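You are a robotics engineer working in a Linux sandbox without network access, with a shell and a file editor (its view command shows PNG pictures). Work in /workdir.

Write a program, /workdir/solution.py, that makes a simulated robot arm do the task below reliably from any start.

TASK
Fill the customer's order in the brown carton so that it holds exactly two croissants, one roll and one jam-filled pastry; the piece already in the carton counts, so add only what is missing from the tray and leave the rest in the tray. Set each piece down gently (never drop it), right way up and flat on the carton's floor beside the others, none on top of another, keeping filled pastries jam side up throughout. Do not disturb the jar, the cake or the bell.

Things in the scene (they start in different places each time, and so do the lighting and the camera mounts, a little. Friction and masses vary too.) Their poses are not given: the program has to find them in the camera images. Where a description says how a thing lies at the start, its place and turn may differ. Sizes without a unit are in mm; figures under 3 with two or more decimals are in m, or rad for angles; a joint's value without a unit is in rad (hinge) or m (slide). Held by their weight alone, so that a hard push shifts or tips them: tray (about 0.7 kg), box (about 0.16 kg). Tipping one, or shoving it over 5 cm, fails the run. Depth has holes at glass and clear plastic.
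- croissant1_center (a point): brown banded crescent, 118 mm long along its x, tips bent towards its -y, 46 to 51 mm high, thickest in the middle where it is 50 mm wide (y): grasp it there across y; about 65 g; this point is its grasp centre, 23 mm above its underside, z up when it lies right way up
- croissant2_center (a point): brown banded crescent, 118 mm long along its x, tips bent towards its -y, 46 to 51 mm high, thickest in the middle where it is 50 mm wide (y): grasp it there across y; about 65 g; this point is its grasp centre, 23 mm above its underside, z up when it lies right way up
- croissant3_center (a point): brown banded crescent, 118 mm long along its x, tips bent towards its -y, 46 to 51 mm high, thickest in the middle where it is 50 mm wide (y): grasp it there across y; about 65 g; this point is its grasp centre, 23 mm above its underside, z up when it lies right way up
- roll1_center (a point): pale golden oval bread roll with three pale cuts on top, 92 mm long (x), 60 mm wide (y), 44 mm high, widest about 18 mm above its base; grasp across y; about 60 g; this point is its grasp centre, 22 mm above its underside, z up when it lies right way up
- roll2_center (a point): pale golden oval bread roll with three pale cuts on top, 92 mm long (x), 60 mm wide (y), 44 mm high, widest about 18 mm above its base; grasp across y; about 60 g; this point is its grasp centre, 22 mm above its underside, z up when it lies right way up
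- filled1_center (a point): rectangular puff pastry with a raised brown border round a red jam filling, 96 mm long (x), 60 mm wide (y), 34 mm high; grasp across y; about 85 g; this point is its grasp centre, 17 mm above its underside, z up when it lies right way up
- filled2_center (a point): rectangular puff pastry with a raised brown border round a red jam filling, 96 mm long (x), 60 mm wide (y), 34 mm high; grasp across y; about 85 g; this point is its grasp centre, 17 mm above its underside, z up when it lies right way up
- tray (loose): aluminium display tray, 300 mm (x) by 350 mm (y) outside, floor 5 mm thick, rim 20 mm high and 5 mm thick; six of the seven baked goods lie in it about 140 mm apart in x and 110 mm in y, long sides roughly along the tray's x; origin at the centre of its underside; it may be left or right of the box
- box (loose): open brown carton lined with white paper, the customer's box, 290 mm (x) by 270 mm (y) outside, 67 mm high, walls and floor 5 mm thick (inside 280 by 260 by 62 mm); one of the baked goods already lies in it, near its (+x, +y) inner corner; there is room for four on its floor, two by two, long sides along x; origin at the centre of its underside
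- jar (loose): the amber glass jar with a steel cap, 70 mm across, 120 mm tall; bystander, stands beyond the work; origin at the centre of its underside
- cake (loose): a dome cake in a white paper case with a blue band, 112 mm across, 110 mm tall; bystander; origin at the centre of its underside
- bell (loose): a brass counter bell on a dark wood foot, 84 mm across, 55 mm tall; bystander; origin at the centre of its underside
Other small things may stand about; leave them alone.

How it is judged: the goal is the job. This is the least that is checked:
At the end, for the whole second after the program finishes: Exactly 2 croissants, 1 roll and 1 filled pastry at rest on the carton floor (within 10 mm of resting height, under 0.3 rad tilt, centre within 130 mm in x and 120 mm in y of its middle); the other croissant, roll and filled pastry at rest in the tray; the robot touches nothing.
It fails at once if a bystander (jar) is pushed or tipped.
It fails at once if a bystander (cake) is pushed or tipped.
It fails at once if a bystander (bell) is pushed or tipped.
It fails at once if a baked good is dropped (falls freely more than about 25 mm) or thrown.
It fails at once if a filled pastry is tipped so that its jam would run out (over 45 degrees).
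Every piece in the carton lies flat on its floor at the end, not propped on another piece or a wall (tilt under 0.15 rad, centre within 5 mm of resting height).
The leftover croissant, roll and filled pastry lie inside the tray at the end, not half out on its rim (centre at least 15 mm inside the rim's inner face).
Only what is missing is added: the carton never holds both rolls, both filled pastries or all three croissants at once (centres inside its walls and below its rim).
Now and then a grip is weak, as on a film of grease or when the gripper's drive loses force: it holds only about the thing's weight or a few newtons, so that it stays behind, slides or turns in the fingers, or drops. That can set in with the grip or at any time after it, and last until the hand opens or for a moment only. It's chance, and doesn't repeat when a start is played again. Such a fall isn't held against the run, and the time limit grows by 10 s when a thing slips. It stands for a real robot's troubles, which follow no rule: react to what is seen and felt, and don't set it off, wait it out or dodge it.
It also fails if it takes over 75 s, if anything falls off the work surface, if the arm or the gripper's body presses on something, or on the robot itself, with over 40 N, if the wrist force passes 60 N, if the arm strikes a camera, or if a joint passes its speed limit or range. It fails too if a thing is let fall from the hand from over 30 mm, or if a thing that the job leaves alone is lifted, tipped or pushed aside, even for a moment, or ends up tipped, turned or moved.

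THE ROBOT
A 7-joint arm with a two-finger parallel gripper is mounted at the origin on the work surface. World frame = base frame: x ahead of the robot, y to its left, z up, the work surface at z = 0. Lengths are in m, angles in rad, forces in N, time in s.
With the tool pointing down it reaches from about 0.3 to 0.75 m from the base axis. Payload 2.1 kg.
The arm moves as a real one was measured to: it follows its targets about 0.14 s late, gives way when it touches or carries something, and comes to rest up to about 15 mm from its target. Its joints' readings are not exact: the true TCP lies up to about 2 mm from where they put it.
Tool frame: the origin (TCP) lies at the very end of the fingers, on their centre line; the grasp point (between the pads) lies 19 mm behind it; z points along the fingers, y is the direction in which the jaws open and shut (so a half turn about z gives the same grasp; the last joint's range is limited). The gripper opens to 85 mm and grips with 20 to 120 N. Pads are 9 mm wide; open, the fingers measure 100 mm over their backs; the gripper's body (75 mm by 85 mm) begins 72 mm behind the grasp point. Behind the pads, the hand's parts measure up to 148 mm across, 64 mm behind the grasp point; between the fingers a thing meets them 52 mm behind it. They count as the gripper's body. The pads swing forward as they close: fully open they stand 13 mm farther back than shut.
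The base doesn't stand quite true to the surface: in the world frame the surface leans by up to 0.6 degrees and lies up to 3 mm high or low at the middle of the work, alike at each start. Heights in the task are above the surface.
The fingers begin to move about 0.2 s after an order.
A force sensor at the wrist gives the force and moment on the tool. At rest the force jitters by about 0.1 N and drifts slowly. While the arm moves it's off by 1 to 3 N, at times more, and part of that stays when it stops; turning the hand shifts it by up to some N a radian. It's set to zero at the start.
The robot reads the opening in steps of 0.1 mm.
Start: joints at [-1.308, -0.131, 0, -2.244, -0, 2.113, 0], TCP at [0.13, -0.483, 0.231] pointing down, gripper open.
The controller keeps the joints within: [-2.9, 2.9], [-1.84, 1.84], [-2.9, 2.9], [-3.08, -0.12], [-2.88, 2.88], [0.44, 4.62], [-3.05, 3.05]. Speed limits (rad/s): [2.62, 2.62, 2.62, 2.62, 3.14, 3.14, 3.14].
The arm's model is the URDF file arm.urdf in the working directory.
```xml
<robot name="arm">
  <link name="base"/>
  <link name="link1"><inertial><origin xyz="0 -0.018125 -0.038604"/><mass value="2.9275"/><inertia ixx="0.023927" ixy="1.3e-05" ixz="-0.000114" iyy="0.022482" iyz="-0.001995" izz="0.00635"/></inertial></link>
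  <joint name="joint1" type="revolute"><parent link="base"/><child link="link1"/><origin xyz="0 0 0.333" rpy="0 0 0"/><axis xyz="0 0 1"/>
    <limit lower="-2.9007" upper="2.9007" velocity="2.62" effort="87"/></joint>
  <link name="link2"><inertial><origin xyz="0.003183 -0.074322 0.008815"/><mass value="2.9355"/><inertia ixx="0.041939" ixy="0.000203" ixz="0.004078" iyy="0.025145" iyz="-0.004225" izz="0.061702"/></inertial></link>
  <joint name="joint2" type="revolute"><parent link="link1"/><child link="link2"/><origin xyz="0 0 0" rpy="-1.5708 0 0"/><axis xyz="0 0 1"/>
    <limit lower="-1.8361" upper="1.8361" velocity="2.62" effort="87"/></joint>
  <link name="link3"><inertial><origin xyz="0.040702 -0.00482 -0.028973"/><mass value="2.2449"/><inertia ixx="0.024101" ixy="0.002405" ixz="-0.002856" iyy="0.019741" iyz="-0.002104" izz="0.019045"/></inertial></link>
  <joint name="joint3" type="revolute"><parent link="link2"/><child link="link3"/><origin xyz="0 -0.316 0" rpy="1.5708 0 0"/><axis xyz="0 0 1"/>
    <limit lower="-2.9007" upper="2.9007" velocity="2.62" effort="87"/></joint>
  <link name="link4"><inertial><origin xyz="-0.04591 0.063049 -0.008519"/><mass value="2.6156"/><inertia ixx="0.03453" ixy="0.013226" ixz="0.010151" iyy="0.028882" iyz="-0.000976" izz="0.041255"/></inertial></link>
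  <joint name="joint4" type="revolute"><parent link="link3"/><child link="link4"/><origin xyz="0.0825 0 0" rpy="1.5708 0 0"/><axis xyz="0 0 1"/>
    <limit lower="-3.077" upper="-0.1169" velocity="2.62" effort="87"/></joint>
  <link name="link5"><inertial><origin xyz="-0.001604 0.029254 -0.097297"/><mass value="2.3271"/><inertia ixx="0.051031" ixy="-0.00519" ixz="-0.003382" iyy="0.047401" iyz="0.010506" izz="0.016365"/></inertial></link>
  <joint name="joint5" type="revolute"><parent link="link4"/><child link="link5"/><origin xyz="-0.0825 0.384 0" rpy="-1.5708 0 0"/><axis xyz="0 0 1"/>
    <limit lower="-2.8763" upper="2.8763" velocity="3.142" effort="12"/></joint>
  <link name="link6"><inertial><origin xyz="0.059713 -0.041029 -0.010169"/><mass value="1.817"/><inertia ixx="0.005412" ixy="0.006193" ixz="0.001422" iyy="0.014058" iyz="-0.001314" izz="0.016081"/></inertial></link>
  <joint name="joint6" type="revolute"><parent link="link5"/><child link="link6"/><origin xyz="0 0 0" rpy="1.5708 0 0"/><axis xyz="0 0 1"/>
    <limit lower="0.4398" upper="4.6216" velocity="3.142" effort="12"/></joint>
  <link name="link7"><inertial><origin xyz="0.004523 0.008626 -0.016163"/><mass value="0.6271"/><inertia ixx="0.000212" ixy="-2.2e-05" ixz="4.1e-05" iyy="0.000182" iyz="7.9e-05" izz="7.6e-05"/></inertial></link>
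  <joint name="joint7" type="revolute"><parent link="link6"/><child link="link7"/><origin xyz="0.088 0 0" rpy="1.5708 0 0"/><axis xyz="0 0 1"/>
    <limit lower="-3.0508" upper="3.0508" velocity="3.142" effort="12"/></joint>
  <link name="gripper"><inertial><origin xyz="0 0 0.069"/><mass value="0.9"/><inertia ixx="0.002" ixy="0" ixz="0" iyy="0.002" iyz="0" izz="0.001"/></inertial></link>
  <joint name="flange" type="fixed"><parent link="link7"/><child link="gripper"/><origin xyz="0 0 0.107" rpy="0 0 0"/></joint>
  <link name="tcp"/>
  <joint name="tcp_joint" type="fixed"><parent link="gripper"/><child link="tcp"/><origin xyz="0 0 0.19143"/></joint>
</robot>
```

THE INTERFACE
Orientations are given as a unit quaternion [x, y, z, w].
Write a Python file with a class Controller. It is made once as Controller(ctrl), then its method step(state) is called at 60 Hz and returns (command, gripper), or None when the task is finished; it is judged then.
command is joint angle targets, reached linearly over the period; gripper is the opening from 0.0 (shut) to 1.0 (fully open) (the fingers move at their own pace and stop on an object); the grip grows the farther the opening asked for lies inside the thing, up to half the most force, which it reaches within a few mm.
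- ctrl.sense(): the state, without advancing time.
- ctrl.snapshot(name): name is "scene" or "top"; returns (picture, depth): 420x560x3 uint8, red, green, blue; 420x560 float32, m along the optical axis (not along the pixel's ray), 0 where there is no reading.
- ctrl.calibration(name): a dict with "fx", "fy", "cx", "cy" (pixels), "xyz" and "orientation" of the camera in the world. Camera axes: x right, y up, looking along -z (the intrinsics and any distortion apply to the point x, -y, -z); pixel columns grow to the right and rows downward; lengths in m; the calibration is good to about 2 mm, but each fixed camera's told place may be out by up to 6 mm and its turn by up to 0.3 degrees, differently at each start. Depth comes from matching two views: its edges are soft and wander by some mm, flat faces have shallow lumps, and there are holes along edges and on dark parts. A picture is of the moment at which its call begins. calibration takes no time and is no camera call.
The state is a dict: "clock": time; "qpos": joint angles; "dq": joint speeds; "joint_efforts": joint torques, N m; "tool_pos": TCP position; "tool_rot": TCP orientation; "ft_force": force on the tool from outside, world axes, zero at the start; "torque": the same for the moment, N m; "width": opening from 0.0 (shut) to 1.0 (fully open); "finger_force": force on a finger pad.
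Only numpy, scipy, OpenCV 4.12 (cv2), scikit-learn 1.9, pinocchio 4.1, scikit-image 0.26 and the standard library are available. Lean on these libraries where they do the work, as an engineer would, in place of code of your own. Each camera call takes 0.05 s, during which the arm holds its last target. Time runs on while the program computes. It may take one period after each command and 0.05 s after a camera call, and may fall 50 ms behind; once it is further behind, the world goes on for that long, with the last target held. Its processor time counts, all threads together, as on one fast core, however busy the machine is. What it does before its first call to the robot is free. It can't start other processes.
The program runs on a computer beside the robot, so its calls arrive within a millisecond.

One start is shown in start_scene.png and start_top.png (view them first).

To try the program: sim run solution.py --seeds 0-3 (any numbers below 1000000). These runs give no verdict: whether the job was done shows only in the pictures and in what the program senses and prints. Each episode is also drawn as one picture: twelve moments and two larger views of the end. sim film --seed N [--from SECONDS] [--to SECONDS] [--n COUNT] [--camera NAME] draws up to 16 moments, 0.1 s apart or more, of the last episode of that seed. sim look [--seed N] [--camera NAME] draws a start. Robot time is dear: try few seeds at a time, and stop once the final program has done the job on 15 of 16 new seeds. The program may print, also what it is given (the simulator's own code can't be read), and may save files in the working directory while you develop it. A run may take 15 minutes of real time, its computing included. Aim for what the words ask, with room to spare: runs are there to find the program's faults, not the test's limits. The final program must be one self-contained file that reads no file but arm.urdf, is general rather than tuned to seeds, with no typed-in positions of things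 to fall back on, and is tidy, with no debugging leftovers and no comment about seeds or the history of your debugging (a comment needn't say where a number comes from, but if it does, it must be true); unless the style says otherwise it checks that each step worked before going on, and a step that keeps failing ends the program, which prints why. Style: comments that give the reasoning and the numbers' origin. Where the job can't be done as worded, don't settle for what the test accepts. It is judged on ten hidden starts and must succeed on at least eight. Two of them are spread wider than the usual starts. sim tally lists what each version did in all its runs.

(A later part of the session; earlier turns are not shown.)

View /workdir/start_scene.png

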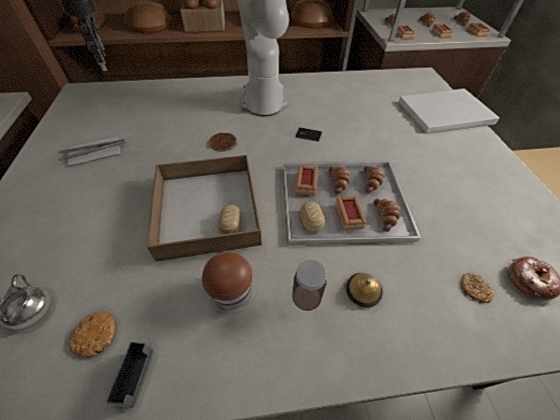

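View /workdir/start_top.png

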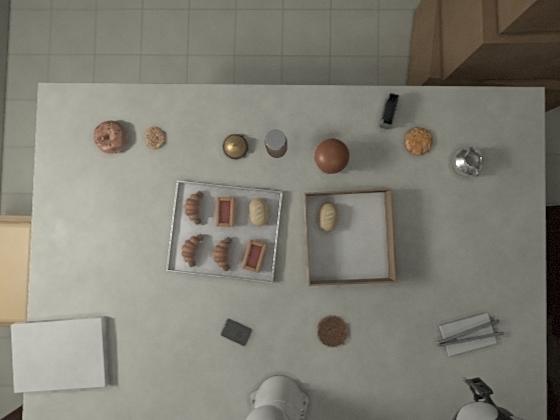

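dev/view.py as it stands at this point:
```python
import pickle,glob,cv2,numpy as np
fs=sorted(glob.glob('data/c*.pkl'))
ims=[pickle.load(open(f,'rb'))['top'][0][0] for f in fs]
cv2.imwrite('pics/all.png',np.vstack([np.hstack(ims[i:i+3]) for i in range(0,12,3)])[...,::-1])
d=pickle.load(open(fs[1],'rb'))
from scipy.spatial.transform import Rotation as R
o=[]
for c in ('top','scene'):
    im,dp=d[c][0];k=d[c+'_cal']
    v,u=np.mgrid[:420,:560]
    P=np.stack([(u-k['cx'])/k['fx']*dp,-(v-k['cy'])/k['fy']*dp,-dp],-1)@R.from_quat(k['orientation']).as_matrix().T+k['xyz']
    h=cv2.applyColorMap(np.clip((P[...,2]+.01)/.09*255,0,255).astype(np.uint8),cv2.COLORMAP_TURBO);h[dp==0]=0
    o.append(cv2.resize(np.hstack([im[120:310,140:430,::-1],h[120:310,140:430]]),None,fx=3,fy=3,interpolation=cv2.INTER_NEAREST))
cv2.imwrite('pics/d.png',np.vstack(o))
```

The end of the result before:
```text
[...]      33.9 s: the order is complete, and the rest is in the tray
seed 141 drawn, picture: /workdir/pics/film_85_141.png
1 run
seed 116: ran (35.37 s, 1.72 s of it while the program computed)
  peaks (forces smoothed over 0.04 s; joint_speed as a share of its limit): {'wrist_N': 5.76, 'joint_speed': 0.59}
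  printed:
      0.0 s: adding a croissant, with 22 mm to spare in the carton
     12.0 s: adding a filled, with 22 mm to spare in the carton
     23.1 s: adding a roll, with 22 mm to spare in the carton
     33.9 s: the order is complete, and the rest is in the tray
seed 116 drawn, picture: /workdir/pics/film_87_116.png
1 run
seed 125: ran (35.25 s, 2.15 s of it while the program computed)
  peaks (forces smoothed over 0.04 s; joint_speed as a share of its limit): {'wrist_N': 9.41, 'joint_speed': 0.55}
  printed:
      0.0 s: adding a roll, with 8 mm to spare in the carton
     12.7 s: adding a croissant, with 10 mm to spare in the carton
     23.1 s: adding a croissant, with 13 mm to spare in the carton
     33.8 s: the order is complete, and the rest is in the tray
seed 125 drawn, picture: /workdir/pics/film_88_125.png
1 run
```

```bash
cd /workdir; cat > dev/ends.py <<'E'
import cv2,numpy as np,glob,sys
o=[]
for s in sys.argv[1:]:
    f=max(glob.glob('pics/film_*_%s.png'%s),key=lambda n:int(n.split('_')[1]));x=cv2.imread(f)[675:]
    y=cv2.resize(np.hstack([x[130:350,110:500],x[130:350,690:1110]]),None,fx=2,fy=2,interpolation=cv2.INTER_CUBIC);cv2.putText(y,s,(5,25),0,.9,(0,0,255),2);o.append(y)
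cv2.imwrite('pics/d.png',np.vstack(o))
E
python dev/ends.py 119 141 116 125; sim tally | tail -4; grep -n "DBG\|seed" solution.py; awk 'length>100' solution.py
```

View /workdir/pics/d.png

```text
version 10, dev/inject.py: 3 runs, on seeds 103-104,106; peak wrist force 25 N, highest fall 74 mm, largest shift of a thing to be left alone 0 mm
version 11, dev/offset.py: 1 runs, on seeds 133; peak wrist force 15 N, highest fall 0 mm, largest shift of a thing to be left alone 0 mm
version 12, dev/inject.py: 4 runs, on seeds 103-106; peak wrist force 9 N, highest fall 74 mm, largest shift of a thing to be left alone 0 mm
version 13, solution.py as it stands: 4 runs, on seeds 116,119,125,141; peak wrist force 9 N, highest fall 0 mm, largest shift of a thing to be left alone 0 mm
```

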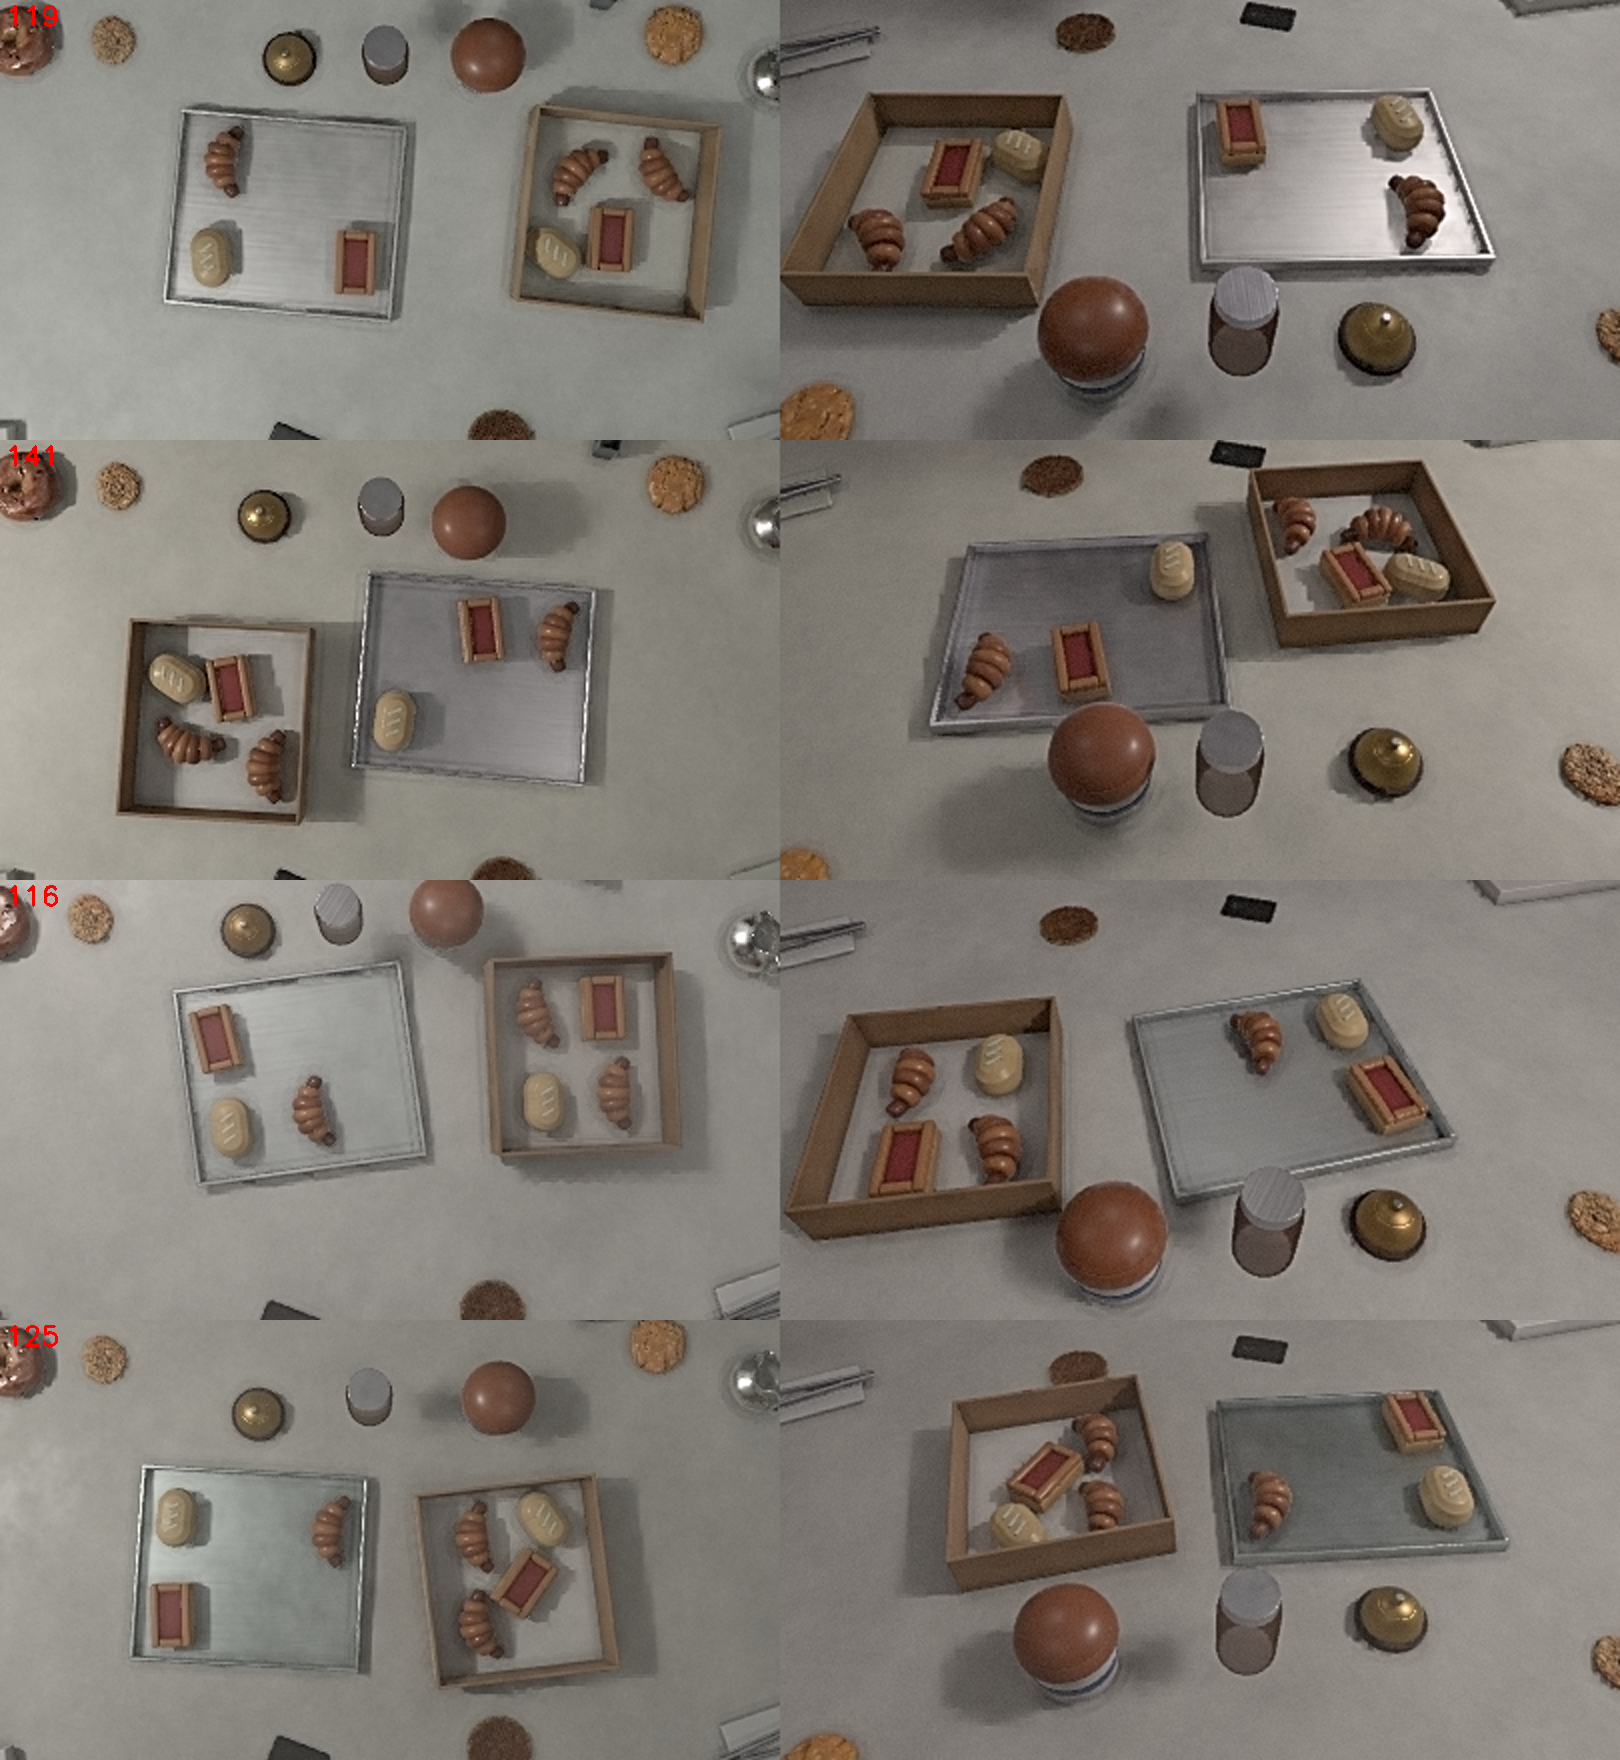

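```bash
cd /workdir; sim run solution.py --seeds 5000-5007 | grep -v "printed:\|drawn"
```

```text
seed 5000: ran (33.49 s, 1.23 s of it while the program computed)
  peaks (forces smoothed over 0.04 s; joint_speed as a share of its limit): {'wrist_N': 7.29, 'joint_speed': 0.54}
      0.0 s: adding a roll, with 21 mm to spare in the carton
     11.1 s: adding a croissant, with 22 mm to spare in the carton
     21.0 s: adding a filled, with 22 mm to spare in the carton
     31.9 s: the order is complete, and the rest is in the tray
seed 5001: ran (36.17 s, 1.42 s of it while the program computed)
  peaks (forces smoothed over 0.04 s; joint_speed as a share of its limit): {'wrist_N': 5.22, 'joint_speed': 0.55}
      0.0 s: adding a croissant, with 10 mm to spare in the carton
     11.5 s: adding a roll, with 12 mm to spare in the carton
     23.9 s: adding a croissant, with 17 mm to spare in the carton
     34.7 s: the order is complete, and the rest is in the tray
seed 5002: ran (35.78 s, 1.27 s of it while the program computed)
  peaks (forces smoothed over 0.04 s; joint_speed as a share of its limit): {'wrist_N': 6.81, 'joint_speed': 0.55}
      0.0 s: adding a filled, with 20 mm to spare in the carton
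     12.4 s: adding a croissant, with 20 mm to spare in the carton
     24.6 s: adding a roll, with 20 mm to spare in the carton
     34.2 s: the order is complete, and the rest is in the tray
seed 5003: ran (34.82 s, 1.17 s of it while the program computed)
  peaks (forces smoothed over 0.04 s; joint_speed as a share of its limit): {'wrist_N': 8.02, 'joint_speed': 0.54}
      0.0 s: adding a croissant, with 21 mm to spare in the carton
     11.9 s: adding a roll, with 21 mm to spare in the carton
     22.7 s: adding a filled, with 22 mm to spare in the carton
     33.3 s: the order is complete, and the rest is in the tray
seed 5004: ran (39.98 s, 1.07 s of it while the program computed)
  peaks (forces smoothed over 0.04 s; joint_speed as a share of its limit): {'wrist_N': 6.03, 'joint_speed': 0.55}
      0.0 s: adding a roll, with 20 mm to spare in the carton
      4.9 s: no firm grip on the roll
      6.7 s: adding a roll, with 20 mm to spare in the carton
     17.5 s: adding a croissant, with 22 mm to spare in the carton
     27.7 s: adding a filled, with 22 mm to spare in the carton
     38.4 s: the order is complete, and the rest is in the tray
seed 5005: ran (32.99 s, 0.97 s of it while the program computed)
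  peaks (forces smoothed over 0.04 s; joint_speed as a share of its limit): {'wrist_N': 6.51, 'joint_speed': 0.55}
      0.0 s: adding a croissant, with 15 mm to spare in the carton
     10.8 s: adding a croissant, with 13 mm to spare in the carton
     21.5 s: adding a roll, with 25 mm to spare in the carton
     31.4 s: the order is complete, and the rest is in the tray
seed 5006: ran (40.64 s, 1.31 s of it while the program computed)
  peaks (forces smoothed over 0.04 s; joint_speed as a share of its limit): {'wrist_N': 6.71, 'joint_speed': 0.54}
      0.0 s: adding a croissant, with 23 mm to spare in the carton
     11.4 s: adding a roll, with 22 mm to spare in the carton
     16.1 s: no firm grip on the roll
     17.6 s: adding a roll, with 22 mm to spare in the carton
     27.8 s: adding a filled, with 22 mm to spare in the carton
     39.1 s: the order is complete, and the rest is in the tray
seed 5007: ran (32.92 s, 0.95 s of it while the program computed)
  peaks (forces smoothed over 0.04 s; joint_speed as a share of its limit): {'wrist_N': 7.42, 'joint_speed': 0.54}
      0.0 s: adding a roll, with 14 mm to spare in the carton
     11.5 s: adding a croissant, with 15 mm to spare in the carton
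     21.0 s: adding a croissant, with 15 mm to spare in the carton
     31.4 s: the order is complete, and the rest is in the tray
8 run
```

```bash
cd /workdir; sim run solution.py --seeds 5008-5015 | grep -v "printed:\|drawn"; sim tally | tail -1
python dev/ends.py $(seq 5000 5015); python -c "
import cv2,numpy as np
x=cv2.imread('pics/d.png');T=[cv2.resize(x[i*440:(i+1)*440],None,fx=.6,fy=.6,interpolation=cv2.INTER_AREA) for i in range(16)]
for n in (0,1): cv2.imwrite('pics/end%d.png'%n,np.vstack([np.hstack(T[i:i+2]) for i in range(8*n,8*n+8,2)]))"
```

View /workdir/pics/end0.png

View /workdir/pics/end1.png

```text
seed 5008: ran (45.59 s, 1.26 s of it while the program computed)
  peaks (forces smoothed over 0.04 s; joint_speed as a share of its limit): {'wrist_N': 6.87, 'joint_speed': 0.55}
      0.0 s: adding a croissant, with 15 mm to spare in the carton
     12.0 s: adding a roll, with 16 mm to spare in the carton
     16.3 s: no firm grip on the roll
     17.7 s: adding a roll, with 16 mm to spare in the carton
     21.5 s: no firm grip on the roll
     23.0 s: adding a roll, with 16 mm to spare in the carton
     33.3 s: adding a croissant, with 16 mm to spare in the carton
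     44.1 s: the order is complete, and the rest is in the tray
seed 5009: ran (41.6 s, 1.12 s of it while the program computed)
  peaks (forces smoothed over 0.04 s; joint_speed as a share of its limit): {'wrist_N': 6.27, 'joint_speed': 0.55}
      0.0 s: adding a roll, with 22 mm to spare in the carton
     11.1 s: adding a filled, with 22 mm to spare in the carton
     21.2 s: adding a croissant, with 22 mm to spare in the carton
     26.2 s: no firm grip on the croissant
     28.0 s: adding a croissant, with 22 mm to spare in the carton
     40.0 s: the order is complete, and the rest is in the tray
seed 5010: ran (34.29 s, 1.23 s of it while the program computed)
  peaks (forces smoothed over 0.04 s; joint_speed as a share of its limit): {'wrist_N': 5.81, 'joint_speed': 0.55}
      0.0 s: adding a roll, with 21 mm to spare in the carton
     11.8 s: adding a croissant, with 22 mm to spare in the carton
     22.2 s: adding a filled, with 22 mm to spare in the carton
     32.7 s: the order is complete, and the rest is in the tray
seed 5011: ran (34.73 s, 0.93 s of it while the program computed)
  peaks (forces smoothed over 0.04 s; joint_speed as a share of its limit): {'wrist_N': 5.8, 'joint_speed': 0.54}
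      0.0 s: adding a croissant, with 22 mm to spare in the carton
     11.5 s: adding a roll, with 22 mm to spare in the carton
     22.9 s: adding a filled, with 25 mm to spare in the carton
     33.2 s: the order is complete, and the rest is in the tray
seed 5012: ran (35.14 s, 1.23 s of it while the program computed)
  peaks (forces smoothed over 0.04 s; joint_speed as a share of its limit): {'wrist_N': 10.35, 'joint_speed': 0.53}
      0.0 s: adding a filled, with 19 mm to spare in the carton
     11.8 s: adding a croissant, with 20 mm to spare in the carton
     22.6 s: adding a roll, with 20 mm to spare in the carton
     33.6 s: the order is complete, and the rest is in the tray
seed 5013: ran (34.81 s, 0.97 s of it while the program computed)
  peaks (forces smoothed over 0.04 s; joint_speed as a share of its limit): {'wrist_N': 6.37, 'joint_speed': 0.55}
      0.0 s: adding a croissant, with 21 mm to spare in the carton
     11.7 s: adding a filled, with 21 mm to spare in the carton
     22.4 s: adding a roll, with 22 mm to spare in the carton
     33.3 s: the order is complete, and the rest is in the tray
seed 5014: ran (34.86 s, 1.12 s of it while the program computed)
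  peaks (forces smoothed over 0.04 s; joint_speed as a share of its limit): {'wrist_N': 7.26, 'joint_speed': 0.54}
      0.0 s: adding a croissant, with 19 mm to spare in the carton
     11.4 s: adding a filled, with 20 mm to spare in the carton
     22.6 s: adding a roll, with 20 mm to spare in the carton
     33.3 s: the order is complete, and the rest is in the tray
seed 5015: ran (33.66 s, 1.18 s of it while the program computed)
  peaks (forces smoothed over 0.04 s; joint_speed as a share of its limit): {'wrist_N': 6.11, 'joint_speed': 0.55}
      0.0 s: adding a roll, with 15 mm to spare in the carton
     10.9 s: adding a croissant, with 15 mm to spare in the carton
     21.8 s: adding a croissant, with 14 mm to spare in the carton
     32.1 s: the order is complete, and the rest is in the tray
8 run
version 13, solution.py as it stands: 20 runs, on seeds 116,119,125,141,5000-5015; peak wrist force 10 N, highest fall 0 mm, largest shift of a thing to be left alone 0 mm
```

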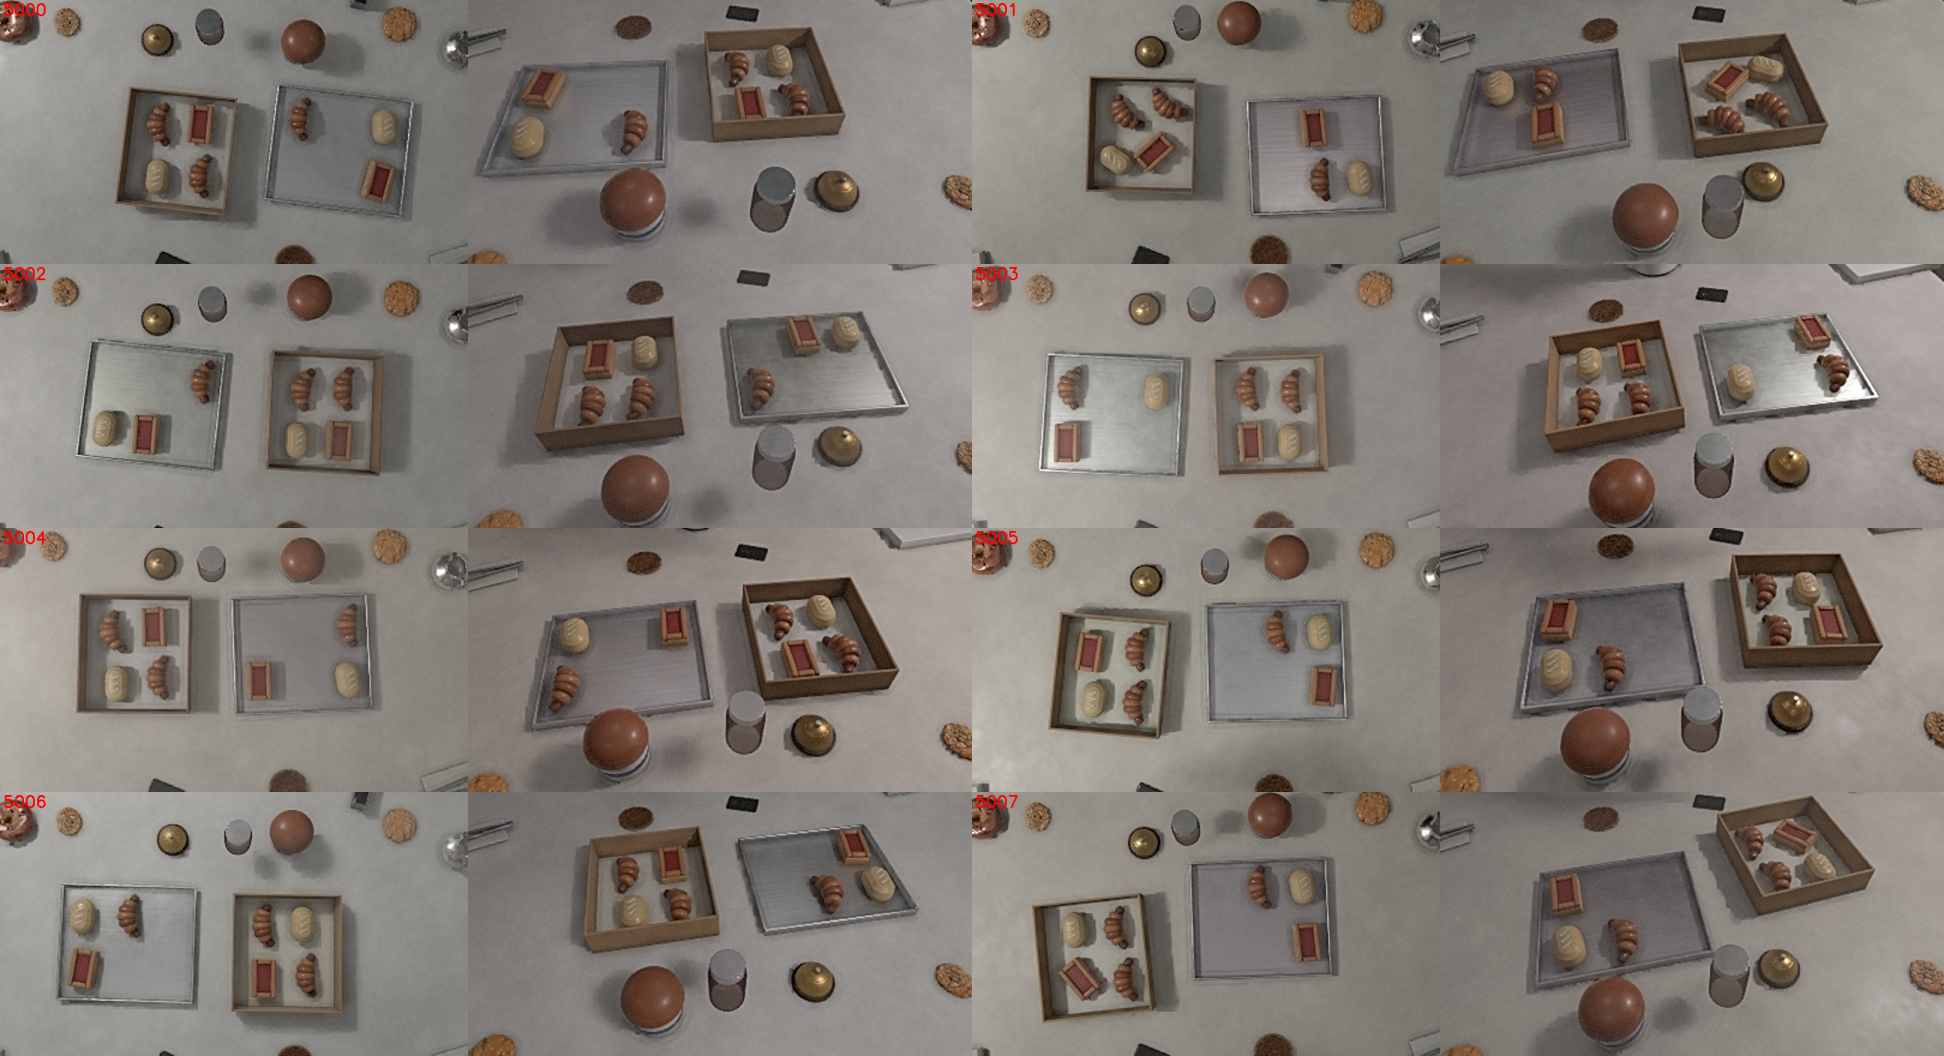

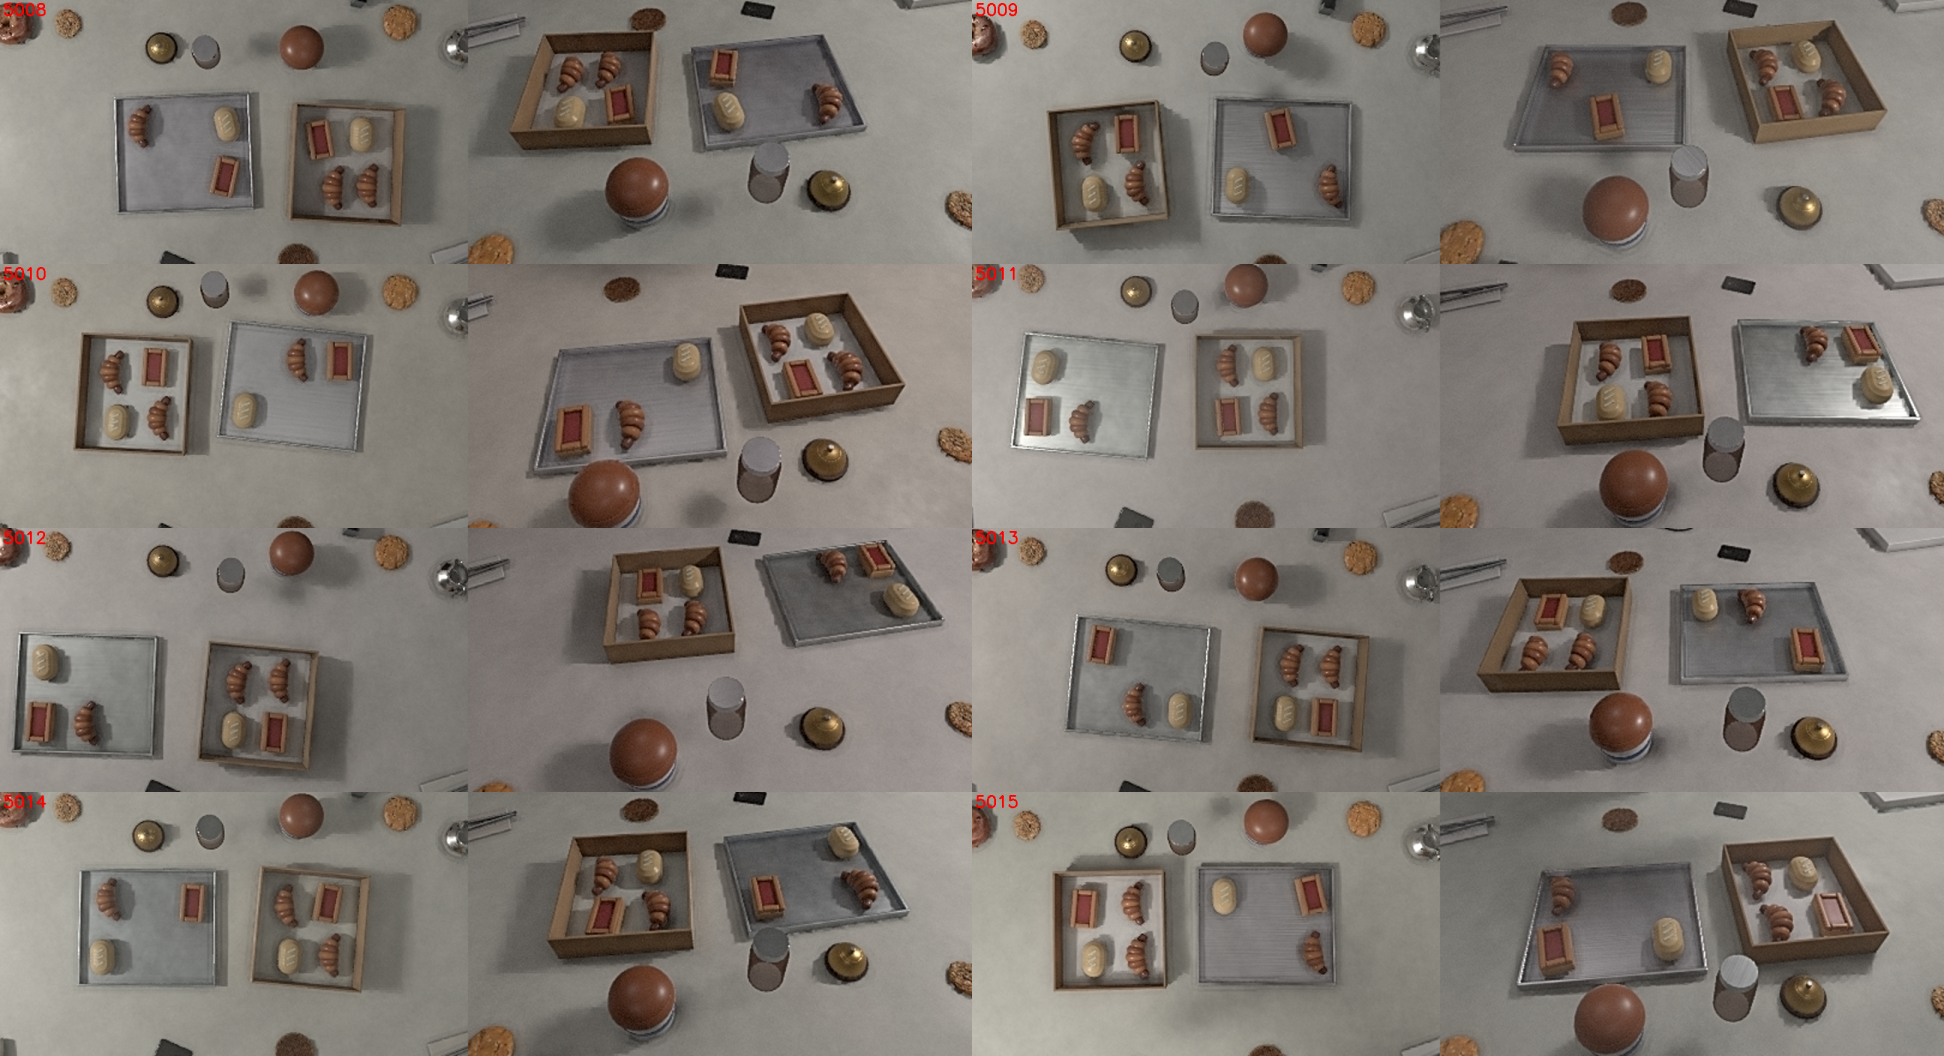

